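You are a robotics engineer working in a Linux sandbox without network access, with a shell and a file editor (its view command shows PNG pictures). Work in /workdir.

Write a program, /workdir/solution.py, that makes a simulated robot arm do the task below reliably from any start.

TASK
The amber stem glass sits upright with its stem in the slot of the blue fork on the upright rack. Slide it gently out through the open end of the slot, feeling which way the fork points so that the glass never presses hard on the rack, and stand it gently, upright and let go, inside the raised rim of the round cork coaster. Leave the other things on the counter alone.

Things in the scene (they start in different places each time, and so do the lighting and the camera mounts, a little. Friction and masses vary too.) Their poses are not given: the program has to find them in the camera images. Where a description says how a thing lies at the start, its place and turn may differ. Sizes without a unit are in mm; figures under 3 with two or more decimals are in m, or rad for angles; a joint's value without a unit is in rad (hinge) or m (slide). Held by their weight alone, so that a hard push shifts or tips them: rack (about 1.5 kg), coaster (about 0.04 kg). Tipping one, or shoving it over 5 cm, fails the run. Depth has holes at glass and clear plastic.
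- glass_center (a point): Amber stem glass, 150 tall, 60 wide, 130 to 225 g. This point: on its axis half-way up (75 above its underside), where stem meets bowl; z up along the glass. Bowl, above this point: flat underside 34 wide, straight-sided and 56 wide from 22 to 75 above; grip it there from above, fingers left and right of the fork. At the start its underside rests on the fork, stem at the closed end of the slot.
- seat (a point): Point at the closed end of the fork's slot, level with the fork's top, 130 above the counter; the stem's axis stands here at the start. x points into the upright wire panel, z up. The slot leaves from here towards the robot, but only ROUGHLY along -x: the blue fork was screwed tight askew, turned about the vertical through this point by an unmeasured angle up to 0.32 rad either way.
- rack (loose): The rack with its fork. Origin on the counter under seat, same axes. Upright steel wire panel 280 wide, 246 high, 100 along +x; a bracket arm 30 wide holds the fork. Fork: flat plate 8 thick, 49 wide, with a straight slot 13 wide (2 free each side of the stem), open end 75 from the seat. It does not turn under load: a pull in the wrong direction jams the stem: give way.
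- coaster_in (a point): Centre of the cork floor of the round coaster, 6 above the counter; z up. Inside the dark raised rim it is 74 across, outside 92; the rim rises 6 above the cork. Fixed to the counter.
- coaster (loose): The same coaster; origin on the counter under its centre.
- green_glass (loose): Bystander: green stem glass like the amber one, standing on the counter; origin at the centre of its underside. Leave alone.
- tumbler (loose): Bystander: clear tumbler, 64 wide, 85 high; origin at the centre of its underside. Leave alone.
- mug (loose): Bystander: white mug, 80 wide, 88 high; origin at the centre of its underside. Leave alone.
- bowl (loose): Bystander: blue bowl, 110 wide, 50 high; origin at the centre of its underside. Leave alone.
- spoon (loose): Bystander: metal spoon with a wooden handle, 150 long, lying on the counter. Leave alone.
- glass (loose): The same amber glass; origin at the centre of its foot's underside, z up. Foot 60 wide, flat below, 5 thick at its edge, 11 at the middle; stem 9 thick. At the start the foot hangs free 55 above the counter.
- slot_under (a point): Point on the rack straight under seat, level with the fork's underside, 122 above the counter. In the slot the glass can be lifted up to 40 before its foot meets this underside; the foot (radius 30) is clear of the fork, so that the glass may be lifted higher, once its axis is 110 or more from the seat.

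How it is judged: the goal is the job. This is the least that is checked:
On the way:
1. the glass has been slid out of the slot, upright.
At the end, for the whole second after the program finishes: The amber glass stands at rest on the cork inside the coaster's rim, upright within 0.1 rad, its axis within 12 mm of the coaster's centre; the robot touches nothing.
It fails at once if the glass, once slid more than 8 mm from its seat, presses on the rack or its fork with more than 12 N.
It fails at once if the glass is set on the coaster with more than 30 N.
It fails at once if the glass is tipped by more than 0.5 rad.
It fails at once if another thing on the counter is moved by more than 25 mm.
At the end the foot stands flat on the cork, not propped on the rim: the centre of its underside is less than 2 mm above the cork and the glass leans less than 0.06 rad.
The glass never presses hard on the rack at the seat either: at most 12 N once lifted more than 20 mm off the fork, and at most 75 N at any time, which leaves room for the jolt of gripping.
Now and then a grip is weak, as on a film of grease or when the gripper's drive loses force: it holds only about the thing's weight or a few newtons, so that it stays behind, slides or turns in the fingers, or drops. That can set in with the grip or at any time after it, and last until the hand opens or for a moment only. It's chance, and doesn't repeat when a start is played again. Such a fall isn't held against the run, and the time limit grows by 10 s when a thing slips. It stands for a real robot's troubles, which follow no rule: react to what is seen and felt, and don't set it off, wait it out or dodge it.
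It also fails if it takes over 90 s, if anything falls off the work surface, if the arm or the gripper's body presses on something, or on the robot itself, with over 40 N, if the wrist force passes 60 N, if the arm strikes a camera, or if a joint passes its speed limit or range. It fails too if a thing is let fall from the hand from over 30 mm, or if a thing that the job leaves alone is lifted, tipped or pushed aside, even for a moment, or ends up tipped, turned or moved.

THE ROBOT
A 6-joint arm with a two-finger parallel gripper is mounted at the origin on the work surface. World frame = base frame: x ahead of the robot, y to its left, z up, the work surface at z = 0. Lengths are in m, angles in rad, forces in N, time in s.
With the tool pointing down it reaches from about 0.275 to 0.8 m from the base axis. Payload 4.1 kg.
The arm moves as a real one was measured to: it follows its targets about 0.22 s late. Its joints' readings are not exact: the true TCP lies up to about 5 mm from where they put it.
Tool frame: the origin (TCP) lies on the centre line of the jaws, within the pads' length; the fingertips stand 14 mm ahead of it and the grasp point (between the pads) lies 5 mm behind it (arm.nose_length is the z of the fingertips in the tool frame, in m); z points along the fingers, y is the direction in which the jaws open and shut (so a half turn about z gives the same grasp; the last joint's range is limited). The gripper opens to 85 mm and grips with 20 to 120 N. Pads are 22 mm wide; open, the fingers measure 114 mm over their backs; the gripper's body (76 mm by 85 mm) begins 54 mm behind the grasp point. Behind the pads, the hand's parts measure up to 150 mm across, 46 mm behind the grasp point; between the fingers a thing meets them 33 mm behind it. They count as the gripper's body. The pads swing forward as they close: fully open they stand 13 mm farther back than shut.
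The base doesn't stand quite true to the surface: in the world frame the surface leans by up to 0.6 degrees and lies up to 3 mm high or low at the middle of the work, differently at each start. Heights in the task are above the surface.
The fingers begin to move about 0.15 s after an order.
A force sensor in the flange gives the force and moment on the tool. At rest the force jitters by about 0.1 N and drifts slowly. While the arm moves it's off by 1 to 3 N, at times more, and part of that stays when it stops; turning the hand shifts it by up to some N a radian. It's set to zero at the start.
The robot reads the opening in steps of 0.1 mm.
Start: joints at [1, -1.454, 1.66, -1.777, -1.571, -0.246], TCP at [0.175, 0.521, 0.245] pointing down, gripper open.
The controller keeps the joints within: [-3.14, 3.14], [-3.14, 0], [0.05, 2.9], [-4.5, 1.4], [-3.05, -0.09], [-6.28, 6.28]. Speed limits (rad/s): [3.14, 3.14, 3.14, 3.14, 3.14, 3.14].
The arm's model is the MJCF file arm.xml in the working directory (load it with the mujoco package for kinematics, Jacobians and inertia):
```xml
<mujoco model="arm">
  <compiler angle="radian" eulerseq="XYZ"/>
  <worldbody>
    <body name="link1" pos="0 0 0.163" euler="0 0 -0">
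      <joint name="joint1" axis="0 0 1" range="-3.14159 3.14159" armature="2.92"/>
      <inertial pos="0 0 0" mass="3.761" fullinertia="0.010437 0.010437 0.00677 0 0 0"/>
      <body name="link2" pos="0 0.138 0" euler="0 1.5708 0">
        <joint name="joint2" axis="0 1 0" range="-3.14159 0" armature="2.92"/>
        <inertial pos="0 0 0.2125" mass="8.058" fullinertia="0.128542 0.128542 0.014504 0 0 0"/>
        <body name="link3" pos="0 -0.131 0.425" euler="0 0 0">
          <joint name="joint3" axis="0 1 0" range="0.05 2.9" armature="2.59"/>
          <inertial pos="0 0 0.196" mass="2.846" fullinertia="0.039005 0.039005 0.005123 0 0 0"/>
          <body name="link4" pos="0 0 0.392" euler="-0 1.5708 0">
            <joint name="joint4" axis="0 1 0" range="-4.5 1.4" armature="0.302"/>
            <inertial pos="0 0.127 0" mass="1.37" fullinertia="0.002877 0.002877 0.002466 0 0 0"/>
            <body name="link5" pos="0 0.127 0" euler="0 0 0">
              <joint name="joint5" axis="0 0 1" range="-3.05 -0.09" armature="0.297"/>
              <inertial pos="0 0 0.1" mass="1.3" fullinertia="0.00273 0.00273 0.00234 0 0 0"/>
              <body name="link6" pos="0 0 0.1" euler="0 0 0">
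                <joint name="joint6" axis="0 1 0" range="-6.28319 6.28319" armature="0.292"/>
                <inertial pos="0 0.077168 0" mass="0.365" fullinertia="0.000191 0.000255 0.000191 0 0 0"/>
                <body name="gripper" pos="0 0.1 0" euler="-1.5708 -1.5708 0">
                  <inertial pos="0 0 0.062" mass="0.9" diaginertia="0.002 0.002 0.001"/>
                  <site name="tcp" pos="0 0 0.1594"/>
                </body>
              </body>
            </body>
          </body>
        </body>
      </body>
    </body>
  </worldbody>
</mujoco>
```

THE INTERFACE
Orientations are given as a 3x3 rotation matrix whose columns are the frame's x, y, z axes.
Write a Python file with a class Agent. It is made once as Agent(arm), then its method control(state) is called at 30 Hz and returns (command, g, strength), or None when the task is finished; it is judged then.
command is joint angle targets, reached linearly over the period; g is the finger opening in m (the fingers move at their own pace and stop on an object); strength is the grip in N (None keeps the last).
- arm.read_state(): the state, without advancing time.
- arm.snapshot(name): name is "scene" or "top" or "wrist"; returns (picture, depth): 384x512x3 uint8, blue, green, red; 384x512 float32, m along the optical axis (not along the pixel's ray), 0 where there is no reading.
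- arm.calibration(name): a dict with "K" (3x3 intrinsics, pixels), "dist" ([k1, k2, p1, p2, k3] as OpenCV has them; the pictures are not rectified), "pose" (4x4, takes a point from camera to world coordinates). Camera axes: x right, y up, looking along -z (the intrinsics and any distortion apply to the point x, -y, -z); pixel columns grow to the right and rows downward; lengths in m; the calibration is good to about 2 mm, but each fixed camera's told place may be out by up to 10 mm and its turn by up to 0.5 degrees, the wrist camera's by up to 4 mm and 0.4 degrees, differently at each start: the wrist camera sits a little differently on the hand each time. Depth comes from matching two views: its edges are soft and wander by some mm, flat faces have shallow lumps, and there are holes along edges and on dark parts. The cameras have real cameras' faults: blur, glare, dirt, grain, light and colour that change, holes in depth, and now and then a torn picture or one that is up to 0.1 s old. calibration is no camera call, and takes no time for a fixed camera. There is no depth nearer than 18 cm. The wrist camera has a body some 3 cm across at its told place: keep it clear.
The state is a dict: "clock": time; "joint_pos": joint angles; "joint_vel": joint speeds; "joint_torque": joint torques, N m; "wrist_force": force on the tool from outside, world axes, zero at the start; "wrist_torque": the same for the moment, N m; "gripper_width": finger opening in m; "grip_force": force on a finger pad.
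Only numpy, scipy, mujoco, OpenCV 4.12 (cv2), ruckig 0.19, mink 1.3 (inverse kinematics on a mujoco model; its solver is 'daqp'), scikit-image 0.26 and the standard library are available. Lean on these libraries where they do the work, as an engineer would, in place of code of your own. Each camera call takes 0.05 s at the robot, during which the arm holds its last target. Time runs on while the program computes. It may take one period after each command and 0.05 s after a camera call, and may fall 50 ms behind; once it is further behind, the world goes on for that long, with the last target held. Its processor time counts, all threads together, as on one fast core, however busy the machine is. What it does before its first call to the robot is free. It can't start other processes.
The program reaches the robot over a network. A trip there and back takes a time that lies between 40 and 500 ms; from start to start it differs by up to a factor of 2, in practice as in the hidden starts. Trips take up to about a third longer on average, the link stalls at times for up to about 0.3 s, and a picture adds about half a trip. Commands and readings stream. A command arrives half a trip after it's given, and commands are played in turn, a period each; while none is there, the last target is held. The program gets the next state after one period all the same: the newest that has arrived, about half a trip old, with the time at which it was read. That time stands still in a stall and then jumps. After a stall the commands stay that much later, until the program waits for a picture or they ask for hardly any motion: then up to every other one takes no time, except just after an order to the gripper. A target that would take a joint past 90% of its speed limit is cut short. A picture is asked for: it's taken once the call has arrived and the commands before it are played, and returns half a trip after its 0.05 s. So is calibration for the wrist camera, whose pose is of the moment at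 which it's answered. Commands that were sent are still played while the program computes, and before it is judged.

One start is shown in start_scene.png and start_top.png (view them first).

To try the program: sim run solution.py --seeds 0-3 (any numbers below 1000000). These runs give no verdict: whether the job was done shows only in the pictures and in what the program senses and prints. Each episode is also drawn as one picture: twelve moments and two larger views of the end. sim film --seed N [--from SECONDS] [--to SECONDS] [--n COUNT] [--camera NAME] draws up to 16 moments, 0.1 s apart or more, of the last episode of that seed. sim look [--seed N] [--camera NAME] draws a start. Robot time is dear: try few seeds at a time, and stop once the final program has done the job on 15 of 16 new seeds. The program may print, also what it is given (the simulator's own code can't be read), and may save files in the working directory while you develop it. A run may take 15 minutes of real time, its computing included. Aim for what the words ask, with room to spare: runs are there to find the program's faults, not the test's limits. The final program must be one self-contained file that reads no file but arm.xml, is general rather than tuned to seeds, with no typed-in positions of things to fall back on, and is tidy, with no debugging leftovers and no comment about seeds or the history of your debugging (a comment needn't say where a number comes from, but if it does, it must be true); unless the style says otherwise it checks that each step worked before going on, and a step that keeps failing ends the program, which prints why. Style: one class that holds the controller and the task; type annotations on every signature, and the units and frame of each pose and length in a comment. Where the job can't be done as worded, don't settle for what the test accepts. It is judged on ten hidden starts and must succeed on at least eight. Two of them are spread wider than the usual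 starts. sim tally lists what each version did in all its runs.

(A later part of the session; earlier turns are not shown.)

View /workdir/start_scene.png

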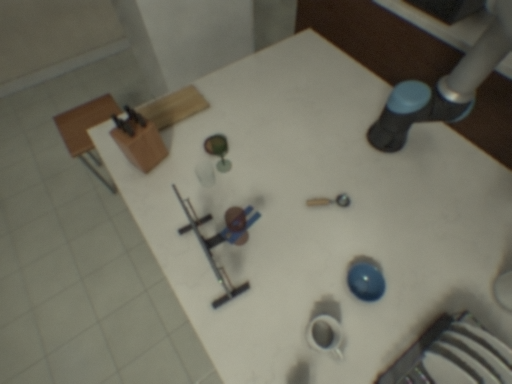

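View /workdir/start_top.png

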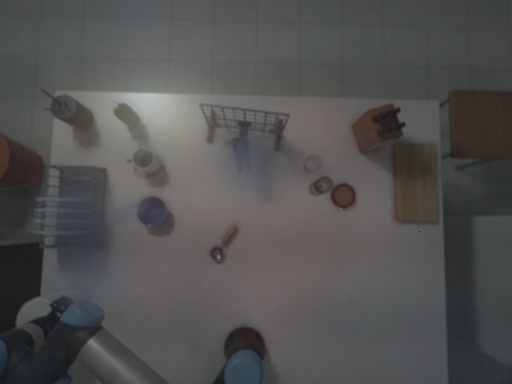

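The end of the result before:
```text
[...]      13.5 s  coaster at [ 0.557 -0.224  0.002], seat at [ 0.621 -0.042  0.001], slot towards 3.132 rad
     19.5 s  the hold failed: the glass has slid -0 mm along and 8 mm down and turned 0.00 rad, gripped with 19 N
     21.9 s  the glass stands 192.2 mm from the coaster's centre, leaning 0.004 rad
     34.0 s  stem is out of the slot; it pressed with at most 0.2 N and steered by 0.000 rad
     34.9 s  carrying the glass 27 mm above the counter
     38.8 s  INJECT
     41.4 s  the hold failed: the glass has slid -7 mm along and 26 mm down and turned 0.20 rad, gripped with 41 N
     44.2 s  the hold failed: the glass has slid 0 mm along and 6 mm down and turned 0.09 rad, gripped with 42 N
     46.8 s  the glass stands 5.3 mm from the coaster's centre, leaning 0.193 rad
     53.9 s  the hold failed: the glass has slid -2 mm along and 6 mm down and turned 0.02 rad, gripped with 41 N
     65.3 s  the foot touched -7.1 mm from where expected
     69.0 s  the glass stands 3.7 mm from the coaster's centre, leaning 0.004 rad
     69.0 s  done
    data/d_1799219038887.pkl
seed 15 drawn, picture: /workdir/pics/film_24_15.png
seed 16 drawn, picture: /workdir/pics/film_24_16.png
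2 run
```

```bash
cd /workdir; sed -n 1,530p solution.py
```

```bash
cd /workdir; sed -n 530,900p solution.py; awk 'length>100{print FILENAME": "FNR": "length}' solution.py
```

```text
"""Slide the amber stem glass out of the rack's fork and stand it on the coaster.

Units are m, rad, N and s. "World" is the robot's base frame as the joint readings give it.
A hand pose is (x, y, z, yaw): the TCP in the world, the fingers pointing down, and the
azimuth of the tool's x axis, which points to the wrist camera's side of the hand.
"""
from collections import deque
from typing import Any, Callable, Generator, Optional, Sequence

import cv2
import mink
import mujoco
import numpy as np
import ruckig
from scipy import ndimage, optimize
from scipy.spatial.transform import Rotation
from skimage.feature import peak_local_max
from skimage.graph import route_through_array

Steps = Generator[None, None, Any]  # yields once per control period
View = dict[str, np.ndarray]  # rectified "picture" and "depth" (m), "K", camera-to-world "pose"

PERIOD = 1 / 30  # s
TIME_LIMIT = 90.0  # s
MAX_ATTEMPTS = 5

# The things, m. Heights are above the counter, or above the foot's underside for the glass.
GLASS_HEIGHT, SHOULDER_HEIGHT, BOWL_BASE_HEIGHT = 0.150, 0.097, 0.075
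BOWL_RADIUS, BOWL_BASE_RADIUS, FOOT_RADIUS = 0.028, 0.017, 0.030
FORK_HEIGHT, FORK_HALF_WIDTH, SLOT_HALF_WIDTH, SLOT_LENGTH = 0.130, 0.0245, 0.0065, 0.075
HANG_HEIGHT = FORK_HEIGHT - BOWL_BASE_HEIGHT  # the foot, while the glass rests on the fork
CORK_HEIGHT, RIM_HEIGHT, CORK_RADIUS, COASTER_RADIUS = 0.006, 0.012, 0.037, 0.046

# The hand. Each box is (half size in tool x, in tool y, underside above the TCP), m.
HAND_BOXES = ((0.015, 0.062, -0.014), (0.040, 0.075, 0.040))
OPEN, NEARLY_SHUT, RELEASED = 0.085, 0.064, 0.078  # finger openings, m
GRIP_FORCE = 40.0  # N
STEM_LEVER = 0.225  # m from the force sensor down to the fork, with the glass in hand
LOAD_MEMORY = 1.5  # s over which a changed load becomes the usual one
YAW_LENGTH = 0.2  # m of path that 1 rad of yaw counts for

# The motions, m.
GRIP_HEIGHT = 0.125  # TCP above the foot's underside
HOVER = 0.070  # TCP above the grip, to look at the standing glass
TRAVEL_HEIGHT = 0.350  # TCP above the counter, clear of everything on it
SLOT_LIFT = 0.008  # bowl above the fork while sliding
EXIT_DISTANCE = 0.125  # from the seat along the slot, where the whole glass is clear
CARRY_HEIGHT = 0.027  # foot above the counter, low so that a fall is short
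REACH = (0.30, 0.80)  # from the base axis

CELL = 0.004  # m, side of a cell of the counter map
MAP_CORNER = np.array([0.0, -REACH[1]])  # world (x, y) of cell (0, 0), m
MAP_SHAPE = (round(REACH[1] / CELL), round(2 * REACH[1] / CELL))
# Weights of blue, green, red and "has depth" that make a thing darker than its surroundings.
OPAQUE, AMBER = (0.0, 0.0, 1.0, 0.0), (0.5, 0.5, 0.0, 0.8)
GOOD_FIT = 0.5  # least share of an outline that must show in the picture


class Agent:
    """Controller and task. The task is a generator that sets the hand's target each period."""

    def __init__(self, arm: Any) -> None:
        self.arm = arm
        self.model = mujoco.MjModel.from_xml_path("arm.xml")
        self.data = mujoco.MjData(self.model)
        self.ik = mink.Configuration(self.model)
        self.ik_task = mink.FrameTask("tcp", "site", position_cost=1.0, orientation_cost=1.0)
        self.cells = MAP_CORNER + CELL * np.moveaxis(np.indices(MAP_SHAPE), 0, -1)  # world xy, m

        self.state: dict[str, Any] = {}
        self.fresh = False  # whether the state is newer than the one before
        self.loads: deque[np.ndarray] = deque(maxlen=4)  # latest loads, world axes, N
        self.tare = np.zeros(3)  # world axes, N
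        self.usual = np.zeros(3)  # the load's slow average, world axes, N
        self.target = np.zeros(4)  # hand pose
        self.opening = OPEN  # m

        self.lenses: dict[str, dict[str, np.ndarray]] = {}  # calibrations by camera name
        self.mount = np.eye(4)  # wrist camera to tool frame, m
        self.heights = np.zeros(MAP_SHAPE)  # obstacles above the counter, m
        self.coaster = np.zeros(3)  # on the counter under the coaster's centre, world, m
        self.seat = np.zeros(3)  # on the counter under the seat, world, m
        self.slot_yaw = 0.0  # azimuth from the seat to the slot's open end, rad
        # The glass in the hand: its grip point from the TCP in axes turned by the hand's yaw
        # (x, y, z in m) and its roll and pitch there (rad), as first gripped and as last seen.
        self.gripped, self.held = np.zeros(5), np.zeros(5)
        self.steps = self.task()

    def control(self, state: dict[str, Any]) -> Optional[tuple[np.ndarray, float, float]]:
        self.fresh = state["clock"] != self.state.get("clock")
        self.state = state
        if self.fresh:
            # The moment measures sideways pushes on the glass far more steadily than the force.
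            moment = state["wrist_torque"] / STEM_LEVER
            self.loads.append(np.array([-moment[1], moment[0], state["wrist_force"][2]]))
            self.usual += self.load_change() * PERIOD / LOAD_MEMORY
        try:
            next(self.steps)
        except StopIteration:
            return None
        except RuntimeError as reason:
            self.say(f"gave up: {reason}")
            return None
        return self.joint_targets(), self.opening, GRIP_FORCE

    def say(self, text: str) -> None:
        print(f"{self.state['clock']:5.1f} s  {text}")

    # ------------------------------------------------------------------ the task

    def task(self) -> Steps:
        self.ik.update(self.state["joint_pos"])
        self.target = self.hand_pose()
        foot = yield from self.survey()  # at the foot's level under the bowl, world, m
        axis = np.array([0.0, 0.0, 1.0])  # the glass's axis, world
        for _ in range(MAX_ATTEMPTS):
            if self.state["clock"] > TIME_LIMIT - 5.0:
                raise RuntimeError("no time is left for another attempt")
            in_fork = foot[2] - self.counter_z(foot) > HANG_HEIGHT / 2
            if ((yield from self.grip(foot, axis, in_fork))
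                    and (not in_fork or (yield from self.slide_out()))
                    and (yield from self.carry())):
                yield from self.set_down(self.coaster + (0, 0, CORK_HEIGHT))
            else:
                yield from self.put_down_nearby()
            last_seen = self.foot_in_hand()
            yield from self.let_go()
            foot, axis = yield from self.find_glass(last_seen)
            lean = np.arccos(min(axis[2], 1.0))
            miss = np.linalg.norm(foot[:2] - self.coaster[:2])
            self.say(f"the glass stands {miss * 1e3:.1f} mm from the coaster's centre, "
                     f"leaning {lean:.3f} rad")
            if miss < CORK_RADIUS - FOOT_RADIUS + 0.001 and lean < 0.06:
                self.say("done")
                return
        raise RuntimeError(f"the glass is not on the coaster after {MAX_ATTEMPTS} attempts")

    def survey(self) -> Steps:
        """Find the coaster, the fork and the obstacles; returns the glass's foot (world, m)."""
        self.lenses = {name: self.arm.calibration(name) for name in ("top", "scene", "wrist")}
        self.mount = np.linalg.inv(self.tool_frame()) @ self.lenses["wrist"]["pose"]
        top, scene = self.picture("top"), self.picture("scene")
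        coaster_guesses, fork_guesses = self.guess_places([top, scene])
        self.heights = self.height_map(top)[0]

        coaster_yaw = yield from self.find_coaster(coaster_guesses)
        glass, mount_error = yield from self.find_fork(fork_guesses)
        self.mount[:2, 3] -= mount_error * (1, -1)  # the tool's y axis points to the right
        self.coaster[:2] -= (self.turn(coaster_yaw) @ (*mount_error, 0))[:2]
        self.map_obstacles(top, scene)
        self.say(f"coaster at {self.coaster.round(3)}, seat at {self.seat.round(3)}, "
                 f"slot towards {self.slot_yaw:.3f} rad")
        return np.array([*glass, self.seat[2] + HANG_HEIGHT])

    def find_coaster(self, guesses: np.ndarray) -> Steps:
        """Try each guess (world xy, m) with the wrist camera; returns the view's yaw (rad)."""
        for guess in guesses:
            yaw = np.arctan2(guess[1], guess[0])
            yield from self.travel(self.viewpoint(guess, 0.24, yaw))
            for _ in range(2):
                view = yield from self.look()
                floor = np.array([*guess, self.measure_counter_z(view, guess)])
                span = np.arange(-0.04, 0.041, 0.002)
                offset, quality = self.fit(view, OPAQUE, self.coaster_outline(), floor, 0.0,
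                                           x=span, y=span)
                if quality > GOOD_FIT:
                    self.coaster = floor + offset[:3]
                    return yaw
        raise RuntimeError("the coaster was not found")

    def find_fork(self, guesses: np.ndarray) -> Steps:
        """Measure glass and fork from two sides, which also shows the camera's mounting error.

        Returns the glass's axis (world xy, m) and that error (xy in axes turned by the yaw, m).
        """
        for guess in guesses:
            yaw = np.arctan2(guess[1], guess[0])
            first = yield from self.view_fork(guess + 0.04 * self.turn(yaw)[:2, 0], yaw)
            if first is None:
                continue
            second = yield from self.view_fork(first[0], first[2])
            if second is None or abs(first[2] - second[2]) > 0.08:
                continue
            near, far = self.turn(yaw)[:2, :2], self.turn(first[2])[:2, :2]
            error = np.linalg.solve(near - far, first[0] - second[0])
            self.seat = (first[1] + second[1]) / 2
            self.seat[:2] -= (near + far) @ error / 2
            self.slot_yaw = (first[2] + second[2]) / 2
            return second[0] - far @ error, error
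        raise RuntimeError("the fork with the glass in it was not found")

    def view_fork(self, guess: np.ndarray, yaw: float) -> Steps:
        """Look down at a guess (world xy, m) with the hand at a yaw (rad).

        Returns the glass's axis (world xy, m), the counter under the seat (world, m) and
        the slot's azimuth (rad), or None if they don't show.
        """
        for _ in range(3):
            yield from self.travel(self.viewpoint(guess, 0.28, yaw))
            view = yield from self.look()
            floor = np.array([*guess, self.measure_counter_z(view, guess)])
            span = np.arange(-0.09, 0.091, 0.002)
            rim = self.arc(BOWL_RADIUS, HANG_HEIGHT + GLASS_HEIGHT, 0, 2 * np.pi, 48)
            offset, quality = self.fit(view, AMBER, rim, floor, 0.0, x=span, y=span)
            if quality < GOOD_FIT:
                continue
            axis = floor + offset[:3]
            guess = axis[:2]
            if np.linalg.norm(offset[:2]) > 0.025:
                continue
            to_robot = np.arctan2(axis[1], axis[0]) + np.pi
            span = np.arange(-0.004, 0.0041, 0.002)
            offset, quality = self.fit(view, OPAQUE, self.fork_outline(), axis, to_robot,
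                                       x=span, y=span, yaw=np.arange(-1.3, 1.3, 0.02))
            if quality > GOOD_FIT:
                return guess, axis + self.turn(to_robot) @ offset[:3], to_robot + offset[5]
        return None

    def find_glass(self, guess: np.ndarray) -> Steps:
        """Find the standing glass near a guess (world, m), and the coaster if it is close by.

        Returns the point at the foot's level under the bowl (world, m) and the glass's axis.
        """
        for _ in range(4):
            view = yield from self.look()
            yaw = self.target[3]
            if np.linalg.norm(guess[:2] - self.coaster[:2]) < COASTER_RADIUS + FOOT_RADIUS:
                self.update_coaster(view)
            foot = self.find_rim(view, guess, yaw)
            if foot is None:
                continue
            guess, place = foot, foot + (0, 0, GRIP_HEIGHT)
            if np.linalg.norm(place[:2] - self.target[:2]) > 0.02:
                yield from self.move([*place[:2], max(self.target[2], place[2] + HOVER), yaw], 0.2)
                continue
            span, tilts = np.arange(-0.006, 0.0061, 0.002), np.arange(-0.3, 0.301, 0.03)
            outline = self.glass_outline(view, place, yaw, "rim front", "rim back", "body")
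            offset, quality = self.fit(view, AMBER, outline, place, yaw,
                                       x=span, y=span, roll=tilts, pitch=tilts)
            if quality > GOOD_FIT:
                return foot + self.turn(yaw) @ offset[:3], self.turn(yaw) @ self.axis(offset[3:5])
        raise RuntimeError("the glass is not seen standing where it left the hand")

    def update_coaster(self, view: View) -> None:
        """Measure the coaster again, as a slipping glass may have nudged it."""
        span = np.arange(-0.026, 0.027, 0.002)
        offset, quality = self.fit(view, OPAQUE, self.coaster_outline(), self.coaster, 0.0,
                                   x=span, y=span)
        if quality > GOOD_FIT:
            self.coaster += offset[:3]

    def find_rim(self, view: View, guess: np.ndarray, yaw: float) -> Optional[np.ndarray]:
        """The foot (world, m) under the rim seen near a guess, on counter, cork or fork."""
        span = np.arange(-0.07, 0.071, 0.002)
        best, best_quality = None, 0.8 * GOOD_FIT
        for height in (0.0, CORK_HEIGHT, HANG_HEIGHT):
            origin = np.array([*guess[:2], self.counter_z(guess) + height + GRIP_HEIGHT])
            outline = self.glass_outline(view, origin, yaw, "rim front", "rim back")
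            offset, quality = self.fit(view, AMBER, outline, origin, yaw, x=span, y=span)
            foot = origin + self.turn(yaw) @ offset[:3] - (0, 0, GRIP_HEIGHT)
            to_coaster = np.linalg.norm(foot[:2] - self.coaster[:2])
            supported = {0.0: to_coaster > COASTER_RADIUS - 0.004,
                         CORK_HEIGHT: to_coaster < COASTER_RADIUS + FOOT_RADIUS,
                         HANG_HEIGHT: self.over_fork(foot)}[height]
            if supported and quality > best_quality:
                best, best_quality = foot, quality
        return best

    def grip(self, foot: np.ndarray, axis: np.ndarray, in_fork: bool) -> Steps:
        """Grip and lift the glass at a foot (world, m); returns whether it came along."""
        place = foot + (0, 0, GRIP_HEIGHT)
        yaw = self.slot_yaw if in_fork else self.roomy_yaw(place)
        self.opening = OPEN
        local = self.turn(yaw).T @ axis
        self.held = np.array([0, 0, 0, -np.arcsin(local[1]), np.arctan2(local[0], local[2])])
        yield from self.move([*place[:2], place[2] + HOVER, yaw], 0.3)
        yield from self.zero_load()
        if not (yield from self.move([*place, yaw], 0.06, lambda: self.load()[2] > 5.0)):
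            self.say("the hand met something on the way down")
            return False
        span, tilts = np.arange(-0.004, 0.0041, 0.002), np.arange(-0.06, 0.061, 0.015)
        for _ in range(3):
            self.opening = NEARLY_SHUT
            yield from self.zero_load()
            self.opening = 0.0
            yield from self.wait(1.5, self.grip_is_firm)
            view = yield from self.look()
            seen = self.fit_in_hand(view, np.zeros(3), x=2 * span, y=span,
                                    roll=self.held[3] + tilts, pitch=self.held[4] + tilts)
            if seen is not None and self.grip_is_firm():
                self.gripped = self.held = seen
                yield from self.move(self.target + (0, 0, SLOT_LIFT, 0), 0.02)
                return (yield from self.check_hold())
            self.say(f"no good grip on the bowl: {self.state['grip_force']:.0f} N at "
                     f"{self.state['gripper_width'] * 1e3:.0f} mm")
            if not self.has_bowl():
                break
            yield from self.open_fingers()
        return False

    def slide_out(self) -> Steps:
        """Draw the stem along the slot, giving way sideways and steering by what it feels."""
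        heading, speed, peak = self.slot_yaw, 0.0, 0.0  # rad, m/s, N
        looked = False
        start = self.state["clock"]
        while (travelled := self.along_slot(self.target)[0]) < SLOT_LENGTH + 0.008:
            if self.state["clock"] - start > 20.0 or np.hypot(*self.load()[:2]) > 6.0:
                self.say("the stem is jammed in the slot")
                return False
            axes = self.turn(heading)
            drag, side, _ = axes.T @ self.load()
            peak = max(peak, np.hypot(drag, side))
            last_chance = not looked and travelled > SLOT_LENGTH - 0.015
            if last_chance or not self.grip_is_firm() or self.load_change()[2] > 1.0:
                looked, speed = looked or last_chance, 0.0
                if not (yield from self.check_hold()):
                    return False
                continue
            if self.fresh:
                give = np.clip(0.0012 * (side - np.clip(side, -0.4, 0.4)), -0.003, 0.003)  # m/s
                wanted = 0.018 * np.clip(1.3 - np.hypot(drag, side) / 1.5, 0.15, 1.0)
                speed = min(wanted, speed + 0.06 * PERIOD)
                heading += give * PERIOD / 0.04  # turns 1 rad per 40 mm given sideways
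                self.target[:3] += axes @ (speed, give, 0.0) * PERIOD
            yield
        self.say(f"stem is out of the slot; it pressed with at most {peak:.1f} N and "
                 f"steered by {heading - self.slot_yaw:.3f} rad")
        rest = self.turn(heading)[:, 0] * (EXIT_DISTANCE - travelled)
        return (yield from self.move(self.target + (*rest, 0), 0.07,
                                     lambda: np.hypot(*self.load()[:2]) > 3.0))

    def carry(self) -> Steps:
        """Bring the foot over the coaster; returns whether the glass is still held."""
        route, height = self.plan_route(self.target[:2], self.coaster[:2])
        yaw = self.roomy_yaw(self.coaster + (0, 0, CORK_HEIGHT + GRIP_HEIGHT))
        levels = [self.counter_z(point) + height + GRIP_HEIGHT - self.held[2] for point in route]
        path = np.column_stack([route, levels, np.full(len(route), self.target[3])])
        self.say(f"carrying the glass {height * 1e3:.0f} mm above the counter")
        if not (yield from self.carry_along(np.vstack([self.target, path]))):
            return False
        yield from self.move([*self.target[:3], yaw], 0.15)
        return (yield from self.check_hold())

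    def carry_along(self, path: np.ndarray) -> Steps:
        """Follow hand poses, stopping to look when the load or the grip changes."""
        def disturbed() -> bool:
            change = self.load_change()
            return not self.grip_is_firm() or np.hypot(*change[:2]) > 0.45 or change[2] > 1.0

        free_load = self.load()
        for _ in range(8):
            if (yield from self.follow(path, 0.07, disturbed)):
                return True
            if not (yield from self.check_hold()):
                return False
            if np.hypot(*(self.load() - free_load)[:2]) > 1.5:
                break
            length = np.linalg.norm(np.diff(path[:, :3], axis=0), axis=1)
            apart = np.linalg.norm(path[:, :3] - self.target[:3], axis=1)
            leg = np.argmin(apart[:-1] + apart[1:] - length)
            path = np.vstack([self.target, path[leg + 1:]])
        self.say("the glass meets something on its way")
        return False

    def set_down(self, spot: np.ndarray) -> Steps:
        """Bring the foot over a spot on a surface (world, m) and lower it until it touches."""
        shift = spot - self.foot_in_hand()
        level = self.target[2] + shift[2] + FOOT_RADIUS * np.hypot(*self.held[3:])  # TCP, m
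        if np.linalg.norm(shift[:2]) > 0.0005:
            yield from self.move(self.target + (*shift[:2], 0, 0), 0.05,
                                 lambda: np.hypot(*self.load_change()[:2]) > 2.0)
        if self.target[2] > level + 0.014:
            yield from self.move([*self.target[:2], level + 0.014, self.target[3]], 0.05,
                                 lambda: self.load_change()[2] > 2.5)
        while self.target[2] > level - 0.012 and self.has_bowl():
            if self.load_change()[2] > 1.3:
                touch = self.hand_pose()[2]
                yield from self.move([*self.target[:2], touch, self.target[3]], 0.02)
                self.say(f"the foot touched {(touch - level) * 1e3:+.1f} mm from where expected")
                return
            if self.fresh:
                speed = np.interp(self.target[2] - level, (0.002, 0.006), (0.0018, 0.004))  # m/s
                self.target[2] -= speed * PERIOD
            yield
        self.say("no touch was felt")

    def put_down_nearby(self) -> Steps:
        """After a failed step, rest a glass that still hangs in the fingers somewhere safe."""
        if not self.has_bowl():
            return
        foot = self.foot_in_hand()
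        height = foot[2] - self.counter_z(foot)
        to_coaster = np.linalg.norm(foot[:2] - self.coaster[:2])
        if self.over_fork(foot) and height > HANG_HEIGHT / 2:
            # Stopping just short of the fork keeps the stiff arm from pressing on it.
            drop = height - HANG_HEIGHT - BOWL_BASE_RADIUS * np.hypot(*self.held[3:]) - 0.002
            yield from self.move(self.target - (0, 0, max(drop, 0.0), 0), 0.004,
                                 lambda: self.load_change()[2] > 1.3)
        elif to_coaster < COASTER_RADIUS + FOOT_RADIUS:
            if height < RIM_HEIGHT + 0.006:  # it may be caught on the rim
                if not self.grip_is_firm():
                    return
                self.gripped = self.held
                yield from self.move(self.target + (0, 0, RIM_HEIGHT + 0.01 - height, 0), 0.02)
                if not (yield from self.check_hold()):
                    return
            view = yield from self.look()
            self.update_coaster(view)
            yield from self.set_down(self.coaster + (0, 0, CORK_HEIGHT))
        elif height > 0.004:
            spot = self.free_spot(foot[:2])
            yield from self.set_down(np.array([*spot, self.counter_z(spot)]))

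    def let_go(self) -> Steps:
        """Open the fingers and rise to look at the glass."""
        yield from self.settle()
        if self.state["gripper_width"] > BOWL_RADIUS:  # shut fingers may be inside the bowl
            yield from self.open_fingers()
        yield from self.move(self.target + (0, 0, HOVER, 0), 0.12)
        yield from self.open_fingers()
        self.opening = OPEN

    def open_fingers(self) -> Steps:
        self.opening = max(self.opening, RELEASED)
        yield from self.wait(2.5, lambda: self.state["gripper_width"] > RELEASED - 0.003)
        if self.state["gripper_width"] < NEARLY_SHUT:
            raise RuntimeError("the fingers do not open")

    # ------------------------------------------------------------------ the glass in the hand

    def has_bowl(self) -> bool:
        return abs(self.state["gripper_width"] - 2 * BOWL_RADIUS) < 0.006

    def grip_is_firm(self) -> bool:
        return self.has_bowl() and self.state["grip_force"] > 0.85 * GRIP_FORCE

    def foot_in_hand(self) -> np.ndarray:
        """Where the held glass's foot is: world, m."""
        foot = self.held[:3] - GRIP_HEIGHT * self.axis(self.held[3:])
        return self.target[:3] + self.turn(self.target[3]) @ foot

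    @staticmethod
    def axis(tilt: np.ndarray) -> np.ndarray:
        """The upright axis after a roll and a pitch (rad)."""
        return Rotation.from_euler("xy", tilt).apply((0.0, 0.0, 1.0))

    def fit_in_hand(self, view: View, guess: np.ndarray,
                    **grids: np.ndarray) -> Optional[np.ndarray]:
        """The glass's place as in self.held, searched from a grip point (m), or None if unseen."""
        hand = self.hand_pose()
        origin = hand[:3] + self.turn(hand[3]) @ guess
        outline = self.glass_outline(view, origin, hand[3], "rim front", "base", "body")
        offset, quality = self.fit(view, AMBER, outline, origin, hand[3], **grids)
        return offset[:5] + (*guess, 0, 0) if quality > 0.8 * GOOD_FIT else None

    def check_hold(self) -> Steps:
        """See where the glass sits in the fingers; returns whether it is still held well."""
        problem = "is out of the fingers"
        for _ in range(2):
            if not self.has_bowl():
                break
            view = yield from self.look()
            self.usual = self.load()
            grids = {"z": np.arange(-0.036, 0.005, 0.002), "roll": self.gripped[3:4],
                     "pitch": np.arange(-0.36, 0.361, 0.015)}
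            seen = self.fit_in_hand(view, self.gripped[:3], **grids,
                                    x=np.arange(-0.012, 0.0121, 0.002))
            if (seen is not None and -0.0025 < seen[0] - self.gripped[0] < 0.004
                    and seen[2] - self.gripped[2] > -0.0055):
                # A shift along the pads looks much like a slide down them: with the shift ruled
                # out, the slide is measured more finely.
                seen = self.fit_in_hand(view, self.gripped[:3], **grids)
            if seen is None:
                problem = "does not show in the fingers"
                continue
            self.held = seen
            shift, _, rise = (seen - self.gripped)[:3]
            turned = np.linalg.norm((seen - self.gripped)[3:])
            if abs(shift) < 0.0025 and abs(rise) < 0.003 and turned < 0.08 and self.grip_is_firm():
                return True
            problem = (f"has slid {shift * 1e3:.0f} mm along and {-rise * 1e3:.0f} mm down and "
                       f"turned {turned:.2f} rad, gripped with {self.state['grip_force']:.0f} N")
            if not self.grip_is_firm():
                break
        self.say(f"the hold failed: the glass {problem}")
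        return False

    # ------------------------------------------------------------------ places and routes

    @staticmethod
    def turn(yaw: float) -> np.ndarray:
        """The world's axes turned about z by a yaw (rad), as columns."""
        cos, sin = np.cos(yaw), np.sin(yaw)
        return np.array([[cos, -sin, 0.0], [sin, cos, 0.0], [0.0, 0.0, 1.0]])

    def counter_z(self, point: np.ndarray) -> float:
        """The counter's level (world, m) under a point, from its levels at seat and coaster."""
        line = self.coaster - self.seat
        share = (point[:2] - self.seat[:2]) @ line[:2] / (line[:2] @ line[:2])
        return self.seat[2] + np.clip(share, 0, 1) * line[2]

    def along_slot(self, points: np.ndarray) -> np.ndarray:
        """World points as (along the slot, to its left) from the seat, m."""
        return (points[..., :2] - self.seat[:2]) @ self.turn(self.slot_yaw)[:2, :2]

    def over_fork(self, point: np.ndarray) -> bool:
        """Whether the fork can bear a glass whose axis is at a point (world, m)."""
        along, across = self.along_slot(point)
        return -0.01 < along < SLOT_LENGTH - 0.004 and abs(across) < FORK_HALF_WIDTH

    def free_spot(self, point: np.ndarray) -> np.ndarray:
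        """The nearest place to a point (both world xy, m) with bare counter for the glass."""
        bare = (self.heights < 0.006) & (
            np.linalg.norm(self.cells - self.coaster[:2], axis=-1) > COASTER_RADIUS)
        spots = self.cells[CELL * ndimage.distance_transform_edt(bare) > FOOT_RADIUS + 0.012]
        apart = np.linalg.norm(spots - point, axis=1)
        return point if apart.min() < CELL else spots[apart.argmin()]

    def viewpoint(self, place: np.ndarray, height: float, yaw: float) -> np.ndarray:
        """A hand pose with the camera nearly over a place (world xy, m).

        It is at the given height (world, m), or higher if something tall stands under the hand.
        """
        camera = self.turn(yaw) @ (self.mount[0, 3] - 0.015, -self.mount[1, 3], 0.0)
        hand = place - camera[:2]
        hand *= min(1.0, REACH[1] / np.linalg.norm(hand))
        tallest = self.heights[np.linalg.norm(self.cells - hand, axis=-1) < 0.08].max(initial=0.0)
        return np.array([*hand, np.clip(tallest + 0.03, height, TRAVEL_HEIGHT), yaw])

    def roomy_yaw(self, place: np.ndarray) -> float:
```

```text
    def roomy_yaw(self, place: np.ndarray) -> float:
        """A yaw (rad) near the present one at which the open hand fits at a place (world, m)."""
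        level = place[2] - self.counter_z(place)

        def merit(change: float) -> float:
            local = np.abs((self.cells - place[:2]) @ self.turn(self.target[3] + change)[:2, :2])
            room = 0.02
            for *half, underside in HAND_BOXES:
                near = local[self.heights > level + underside - 0.01] - half
                room = min(room, near.max(axis=1).min(initial=room))
            return room - 0.005 * abs(change)

        return self.target[3] + max(np.linspace(-1.5, 1.5, 11), key=merit)

    def plan_route(self, start: np.ndarray, goal: np.ndarray) -> tuple[np.ndarray, float]:
        """A route (world xy, m) round the obstacles, and the foot's height above the counter."""
        def gap(height: float, radius: float) -> np.ndarray:
            return CELL * ndimage.distance_transform_edt(self.heights < height) - radius

        room = np.minimum.reduce([gap(CARRY_HEIGHT - 0.005, FOOT_RADIUS),
                                  gap(CARRY_HEIGHT + GRIP_HEIGHT - 0.025, 0.045),
                                  gap(CARRY_HEIGHT + GRIP_HEIGHT + 0.025, 0.080)])
        cost = (1 + 40 * np.exp(-np.maximum(room, -0.03) / 0.01)
                + 4 * np.exp(-np.maximum(gap(0.006, FOOT_RADIUS), 0) / 0.01)
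                + 1000 * (np.linalg.norm(self.cells, axis=-1) < REACH[0]))
        ends = np.clip(np.round((np.array([start, goal]) - MAP_CORNER) / CELL).astype(int),
                       0, np.subtract(MAP_SHAPE, 1))
        steps, _ = route_through_array(cost, tuple(ends[0]), tuple(ends[1]))
        route = np.vstack([start, MAP_CORNER + CELL * np.array(steps)[1:-1], goal])
        padded = np.pad(route, ((12, 12), (0, 0)), mode="reflect", reflect_type="odd")
        route = ndimage.gaussian_filter1d(padded, 3.0, axis=0)[12:-12]

        # The glass is known to fit at both ends, so only the part between them is judged.
        between = np.linalg.norm(route[:, None] - (start, goal), axis=-1).min(axis=1) > 0.025
        passed = tuple(np.round((route[between] - MAP_CORNER) / CELL).astype(int).T)
        if room[passed].min(initial=1.0) > 0.008:
            return route, CARRY_HEIGHT
        tallest = ndimage.maximum_filter(self.heights, round(0.1 / CELL))[passed].max()
        return route, max(tallest + 0.02, CARRY_HEIGHT)

    # ------------------------------------------------------------------ the fixed cameras

    def height_map(self, view: View) -> tuple[np.ndarray, np.ndarray]:
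        """Per cell the highest point above the counter (m) and the counter's place (world, m)."""
        points = self.cloud(view, 1)
        reach = np.linalg.norm(points[:, :2], axis=1)
        flat = points[(points[:, 0] > 0) & (reach < REACH[1]) & (np.abs(points[:, 2]) < 0.03)][::7]
        plane = np.zeros(3)  # z = plane @ (x, y, 1)
        for tolerance in (0.03, 0.01, 0.005):
            near = flat[np.abs(flat[:, 2] - flat[:, :2] @ plane[:2] - plane[2]) < tolerance]
            plane = np.linalg.lstsq(np.c_[near[:, :2], np.ones(len(near))], near[:, 2])[0]
        index = np.round((points[:, :2] - MAP_CORNER) / CELL).astype(int)
        inside = np.all((index >= 0) & (index < MAP_SHAPE), axis=1)
        heights = np.zeros(MAP_SHAPE)
        above = points[:, 2] - points[:, :2] @ plane[:2] - plane[2]
        np.maximum.at(heights, tuple(index[inside].T), above[inside])
        return heights, np.dstack([self.cells, self.cells @ plane[:2] + plane[2]])

    def guess_places(self, views: Sequence[View]) -> tuple[np.ndarray, np.ndarray]:
        """Likely places (world xy, m) of the coaster and of the fork, the likeliest first."""
        radius = CELL * np.hypot(*np.mgrid[-17:18, -17:18])

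        def ring(layer: np.ndarray, inner: float, outer: float) -> np.ndarray:
            kernel = ((radius >= inner) & (radius <= outer)).astype(float)
            return cv2.filter2D(layer.astype(float), -1, kernel / kernel.sum())

        coaster, fork = np.zeros(MAP_SHAPE), np.zeros(MAP_SHAPE)
        for view in views:
            heights, counter = self.height_map(view)
            picture = np.log(view["picture"] + 3.0)

            # The coaster: a warm disc in a dark ring, with nothing tall on it.
            colour = self.sample(view, picture, counter + (0, 0, RIM_HEIGHT))
            warmth, light = colour[..., 2] - colour[..., 0], colour[..., 2]
            rim = ring(light, CORK_RADIUS, COASTER_RADIUS)
            score = np.minimum.reduce([ring(warmth, 0, 0.032) - ring(warmth, 0.052, 0.064),
                                       ring(light, 0.052, 0.064) - rim,
                                       2 * (ring(light, 0, 0.032) - rim)])
            score = np.maximum(score, 0) * (ring(heights > 0.03, 0, CORK_RADIUS) < 0.1)
            coaster += ndimage.gaussian_filter(score, 2.0)

            # The fork: a bluish plate at its known height, with little else tall close by.
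            colour = self.sample(view, picture, counter + (0, 0, FORK_HEIGHT))
            blueness = colour[..., 0] - colour[..., 2]
            blueness -= ring(blueness, 0.045, 0.065)
            plate = np.abs(heights - FORK_HEIGHT) < 0.012
            score = ring(plate * (0.03 + np.clip(blueness, 0, 0.5)), 0, 0.03)
            fork += score * (1 - ring(heights > 0.03, 0.04, 0.065)) ** 4

        reach = np.linalg.norm(self.cells, axis=-1)
        reachable = (reach > REACH[0]) & (reach < REACH[1])
        peaks = [peak_local_max(score * reachable, min_distance=12, num_peaks=3)
                 for score in (coaster, fork)]
        return MAP_CORNER + CELL * peaks[0], MAP_CORNER + CELL * peaks[1]

    def map_obstacles(self, top: View, scene: View) -> None:
        """Fill the height map from the top view, shifted to agree with the wrist camera."""
        counter = self.height_map(top)[1]
        level = counter[tuple(np.round((self.coaster[:2] - MAP_CORNER) / CELL).astype(int))][2]
        span = np.arange(-0.03, 0.031, 0.002)
        offset, quality = self.fit(top, OPAQUE, self.coaster_outline(),
                                   np.array([*self.coaster[:2], level]), 0.0, x=span, y=span)
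        if quality > GOOD_FIT:
            top["pose"][:2, 3] -= offset[:2]
        heights, counter = self.height_map(top)
        patches, _ = ndimage.label(ndimage.uniform_filter(heights, 3) > 0.007)
        noise = (patches == 0) | (np.bincount(patches.ravel())[patches] < 8)
        heights[noise & (heights < 0.02)] = 0.0

        # Glassware gives no depth, but nor does glare, which differs between the cameras:
        # a glass stands where both have a sizeable hole.
        glassware = self.sample(top, self.blind_spots(top), counter) > 0.5
        hidden = self.blind_spots(scene)
        rows, columns = np.nonzero(scene["depth"])
        hidden[rows, columns] += self.cloud(scene, 1)[:, 2] > 0.04
        hidden = cv2.dilate(hidden, np.ones((15, 15)))
        hidden[[0, -1], :] = hidden[:, [0, -1]] = 1.0
        for height in (0.01, 0.06):
            glassware &= self.sample(scene, hidden, counter + (0, 0, height)) > 0.5
        heights[glassware & (heights < 0.02)] = GLASS_HEIGHT

        along, across = np.moveaxis(self.along_slot(self.cells), -1, 0)
        heights[(along > -0.05) & (along < SLOT_LENGTH + 0.025) & (np.abs(across) < 0.05)
                & (heights > 0.025)] = 0.0
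        heights[(along > -0.05) & (along < SLOT_LENGTH)
                & (np.abs(across) < FORK_HALF_WIDTH)] = FORK_HEIGHT
        heights[np.linalg.norm(self.cells - self.coaster[:2], axis=-1) < COASTER_RADIUS + 0.008] = 0
        self.heights = heights

    @staticmethod
    def blind_spots(view: View) -> np.ndarray:
        """1 at the pixels of sizeable holes in depth, taking in the clear bottoms of glasses."""
        holes = view["depth"] == 0
        holes = ndimage.binary_fill_holes(holes) & (ndimage.distance_transform_edt(~holes) < 10)
        return ndimage.binary_opening(holes, iterations=4).astype(np.float32)

    # ------------------------------------------------------------------ pictures and outlines

    def picture(self, name: str) -> View:
        picture, depth = self.arm.snapshot(name)
        self.state = self.arm.read_state()
        lens = self.lenses[name]
        maps = cv2.initUndistortRectifyMap(lens["K"], lens["dist"], None, lens["K"],
                                           depth.shape[::-1], cv2.CV_32FC1)
        return {"picture": cv2.remap(picture.astype(np.float32), *maps, cv2.INTER_LINEAR),
                "depth": cv2.remap(depth, *maps, cv2.INTER_NEAREST), "K": lens["K"],
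                "pose": self.tool_frame() @ self.mount if name == "wrist" else lens["pose"].copy()}

    def look(self) -> Steps:
        """Let the arm come to rest; returns the wrist camera's view."""
        yield from self.settle()
        yield from self.wait(0.1)
        return self.picture("wrist")

    @staticmethod
    def cloud(view: View, stride: int) -> np.ndarray:
        """The points (world, m) that every stride-th pixel's depth gives."""
        rows, columns = stride * np.array(np.nonzero(view["depth"][::stride, ::stride]))
        rays = np.c_[columns, rows, np.ones(len(rows))] @ np.linalg.inv(view["K"]).T * (1, -1, -1)
        points = rays * view["depth"][rows, columns, None]
        return points @ view["pose"][:3, :3].T + view["pose"][:3, 3]

    def measure_counter_z(self, view: View, place: np.ndarray) -> float:
        """The counter's level (world, m) round a place (world xy, m)."""
        points = self.cloud(view, 3)
        near = (np.linalg.norm(points[:, :2] - place, axis=1) < 0.15) & (np.abs(points[:, 2]) < 0.02)
        if near.sum() < 50:
            raise RuntimeError("the wrist camera gives no depth on the counter")
        return float(np.median(points[near, 2]))

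    @staticmethod
    def sample(view: View, layer: np.ndarray, points: np.ndarray) -> np.ndarray:
        """A layer of a view's picture where it shows a 2-D array of points (world, m)."""
        lens = view["K"] @ (view["pose"][:3, :3] * (1, -1, -1)).T
        pixels = (points - view["pose"][:3, 3]) @ lens.T
        pixels = (pixels[..., :2] / pixels[..., 2:]).astype(np.float32)
        return cv2.remap(layer, pixels, None, cv2.INTER_LINEAR, borderMode=cv2.BORDER_REPLICATE)

    def fit(self, view: View, channels: Sequence[float], outline: np.ndarray, origin: np.ndarray,
            heading: float, **grids: np.ndarray) -> tuple[np.ndarray, float]:
        """Place an outline on the picture's edges: search the grids, then refine.

        The outline's frame lies at an origin (world, m), turned about z by a heading (rad).
        Returns its offset in that frame (x, y, z in m; roll, pitch, yaw in rad), of which only
        the parts with a grid are free, and the share of the outline that shows.
        """
        light = view["picture"] @ np.float32(channels[:3])
        light /= np.percentile(light[::8, ::8], 70) + 1.0
        solid = cv2.morphologyEx(np.float32(view["depth"] > 0), cv2.MORPH_CLOSE,
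                                 cv2.getStructuringElement(cv2.MORPH_ELLIPSE, (9, 9)))
        light = cv2.GaussianBlur(light + channels[3] * solid, (0, 0), 1.0)
        # An edge of glass counts fully only beside a hole in depth.
        trust = 1.0 - channels[3] * cv2.erode(solid, np.ones((7, 7)))
        pixel = np.linalg.norm(origin + outline[0, :3] - view["pose"][:3, 3]) / view["K"][0, 0]
        sides = np.vstack([outline[:, :3] + sign * 1.2 * pixel * outline[:, 3:] for sign in (1, -1)])
        free = [("x", "y", "z", "roll", "pitch", "yaw").index(name) for name in grids]
        unit = np.array([0.001, 0.001, 0.001, 0.01, 0.01, 0.015])[free]

        def offsets(values: np.ndarray) -> np.ndarray:
            full = np.zeros((len(values), 6))
            full[:, free] = values
            return full

        def score(values: np.ndarray, scale: float) -> np.ndarray:
            full = offsets(values)
            axes = self.turn(heading) @ Rotation.from_euler("xyz", full[:, 3:]).as_matrix()
            centres = origin + full[:, :3] @ self.turn(heading).T
            points = sides @ axes.transpose(0, 2, 1) + centres[:, None]
            bright, dark = np.split(self.sample(view, light, points), 2, axis=1)
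            contrast = np.tanh((bright - dark) / (bright + dark + 0.5) / scale)
            return (contrast * self.sample(view, trust, points[:, :len(outline)])).mean(axis=1)

        trials = np.stack(np.meshgrid(*grids.values()), axis=-1).reshape(-1, len(free))
        best = trials[np.argmax(score(trials, 0.05))] / unit
        simplex = best + np.vstack([np.zeros(len(free)), np.eye(len(free))])
        best = optimize.minimize(lambda values: -score(values[None] * unit, 0.12)[0], best,
                                 method="Nelder-Mead",
                                 options={"initial_simplex": simplex, "xatol": 0.05}).x[None] * unit
        return offsets(best)[0], float(score(best, 0.02)[0])

    @staticmethod
    def arc(radius: float, z: float, start: float, stop: float, count: int,
            bright_outside: bool = True) -> np.ndarray:
        """An outline: rows of a point (m) and the unit normal towards the brighter side."""
        angles = np.linspace(start, stop, count)
        normals = np.c_[np.cos(angles), np.sin(angles), np.zeros(count)]
        return np.c_[radius * normals + (0, 0, z), normals if bright_outside else -normals]

    def coaster_outline(self) -> np.ndarray:
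        """The dark rim's edges, from the counter under the coaster's centre."""
        return np.vstack([self.arc(COASTER_RADIUS, RIM_HEIGHT, 0, 2 * np.pi, 48),
                          self.arc(CORK_RADIUS, CORK_HEIGHT, 0, 2 * np.pi, 32, False)])

    @staticmethod
    def fork_outline() -> np.ndarray:
        """The prongs' edges, from the counter under the seat, x towards the open end."""
        rows = []
        for side in (1, -1):
            rows += [(x, side * FORK_HALF_WIDTH, FORK_HEIGHT, 0, side, 0)
                     for x in np.linspace(0.0, SLOT_LENGTH - 0.002, 20)]
            rows += [(x, side * SLOT_HALF_WIDTH, FORK_HEIGHT, 0, -side, 0)
                     for x in np.linspace(0.02, SLOT_LENGTH - 0.002, 14)]
            rows += [(SLOT_LENGTH, side * y, FORK_HEIGHT, 1, 0, 0)
                     for y in np.linspace(SLOT_HALF_WIDTH + 0.002, FORK_HALF_WIDTH - 0.002, 8)]
        return np.array(rows)

    def glass_outline(self, view: View, origin: np.ndarray, heading: float,
                      *parts: str) -> np.ndarray:
        """The named edges of the glass, seen from above and to one side, from its grip point.

        That point is taken to be near an origin (world, m); x lies along a heading (rad).
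        """
        camera = self.turn(heading).T @ (view["pose"][:3, 3] - origin)
        front = np.arctan2(camera[1], camera[0])
        back = front + np.pi
        arcs = {
            "rim front": [self.arc(BOWL_RADIUS - 0.002, GLASS_HEIGHT, front - 1.0, front + 1.0,
                                   16, bright_outside=False)],
            "rim back": [self.arc(BOWL_RADIUS, GLASS_HEIGHT, back - 1.9, back + 1.9, 32)],
            "base": [self.arc(BOWL_BASE_RADIUS, BOWL_BASE_HEIGHT, back - 1.0, back + 1.0,
                              16, bright_outside=False)],
            "body": [self.arc(BOWL_RADIUS, SHOULDER_HEIGHT, front - 1.1, front + 1.1, 20),
                     self.arc(FOOT_RADIUS, 0.003, front - 1.4, front + 1.4, 20)]}
        outline = np.vstack([arc for part in parts for arc in arcs[part]])
        outline[:, 2] -= GRIP_HEIGHT
        return outline

    # ------------------------------------------------------------------ motion and touch

    def tool_frame(self) -> np.ndarray:
        """The measured tool frame in the world, 4x4, m."""
        self.data.qpos[:] = self.state["joint_pos"]
        mujoco.mj_kinematics(self.model, self.data)
        frame = np.eye(4)
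        frame[:3, :3] = self.data.site("tcp").xmat.reshape(3, 3)
        frame[:3, 3] = self.data.site("tcp").xpos
        return frame

    def hand_pose(self) -> np.ndarray:
        """The measured hand pose, its yaw within half a turn of the target's."""
        frame = self.tool_frame()
        yaw = np.unwrap([self.target[3], np.arctan2(frame[1, 0], frame[0, 0])])[1]
        return np.array([*frame[:3, 3], yaw])

    def joint_targets(self) -> np.ndarray:
        frame = np.eye(4)
        frame[:3, :3] = self.turn(self.target[3]) * (1, -1, -1)
        frame[:3, 3] = self.target[:3]
        self.ik_task.set_target(mink.SE3.from_matrix(frame))
        for _ in range(2):
            velocity = mink.solve_ik(self.ik, [self.ik_task], PERIOD, "daqp", damping=1e-5, limits=[])
            self.ik.integrate_inplace(velocity, PERIOD)
        return self.ik.q

    def load(self) -> np.ndarray:
        """The smoothed push on the held glass since the last zeroing: world axes, N."""
        return np.mean(self.loads, axis=0) - self.tare

    def load_change(self) -> np.ndarray:
        """How the load differs from its slow average, which follows the drift: world axes, N."""
        return self.load() - self.usual

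    def zero_load(self) -> Steps:
        yield from self.settle()
        yield from self.wait(0.15)
        self.tare, self.usual = np.mean(self.loads, axis=0), np.zeros(3)

    def wait(self, duration: float, until: Optional[Callable[[], bool]] = None) -> Steps:
        """Hold the target for a duration (s), or until a condition is met."""
        for _ in range(round(duration / PERIOD)):
            if until is not None and until():
                return
            yield

    def settle(self) -> Steps:
        def arrived() -> bool:
            error = (self.hand_pose() - self.target) * (1, 1, 1, YAW_LENGTH)
            return np.linalg.norm(error) < 0.002 and np.abs(self.state["joint_vel"]).max() < 0.007

        yield from self.wait(1.5, arrived)

    def travel(self, pose: np.ndarray) -> Steps:
        """Move the empty hand to a hand pose, going over the top of everything if it is far."""
        if np.linalg.norm(pose[:2] - self.target[:2]) > 0.15:
            yield from self.move([*self.target[:2], TRAVEL_HEIGHT, self.target[3]], 0.4)
            yield from self.move([*pose[:2], TRAVEL_HEIGHT, pose[3]], 0.4)
        yield from self.move(pose, 0.35)

    def move(self, pose: Sequence[float], speed: float,
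             stop: Optional[Callable[[], bool]] = None) -> Steps:
        """Go straight to a hand pose at a speed (m/s); returns whether it got there."""
        return (yield from self.follow(np.array([self.target, pose]), speed, stop))

    def follow(self, path: np.ndarray, speed: float,
               stop: Optional[Callable[[], bool]] = None) -> Steps:
        """Follow hand poses at a speed (m/s); returns whether it got to the last one.

        When the stop condition is met, the hand goes back to where it was measured then.
        """
        legs = np.linalg.norm(np.diff(path, axis=0) * (1, 1, 1, YAW_LENGTH), axis=1)
        distance = np.r_[0.0, np.cumsum(legs)]
        if distance[-1] < 1e-5:
            return True
        request, profile = ruckig.InputParameter(1), ruckig.Trajectory(1)
        request.current_position, request.target_position = [0.0], [distance[-1]]
        request.max_velocity = [speed]
        request.max_acceleration = [np.clip(4 * speed, 0.1, 1.0)]
        request.max_jerk = [np.clip(30 * speed, 1.0, 6.0)]
        ruckig.Ruckig(1).calculate(request, profile)
        for time in np.arange(PERIOD, profile.duration + PERIOD, PERIOD):
            if stop is not None and stop():
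                yield from self.move(self.hand_pose(), 0.15)
                return False
            reached = profile.at_time(min(time, profile.duration))[0][0]
            self.target = np.array([np.interp(reached, distance, column) for column in path.T])
            yield
        return True
solution.py: 695: 101
solution.py: 724: 101
solution.py: 820: 102
```

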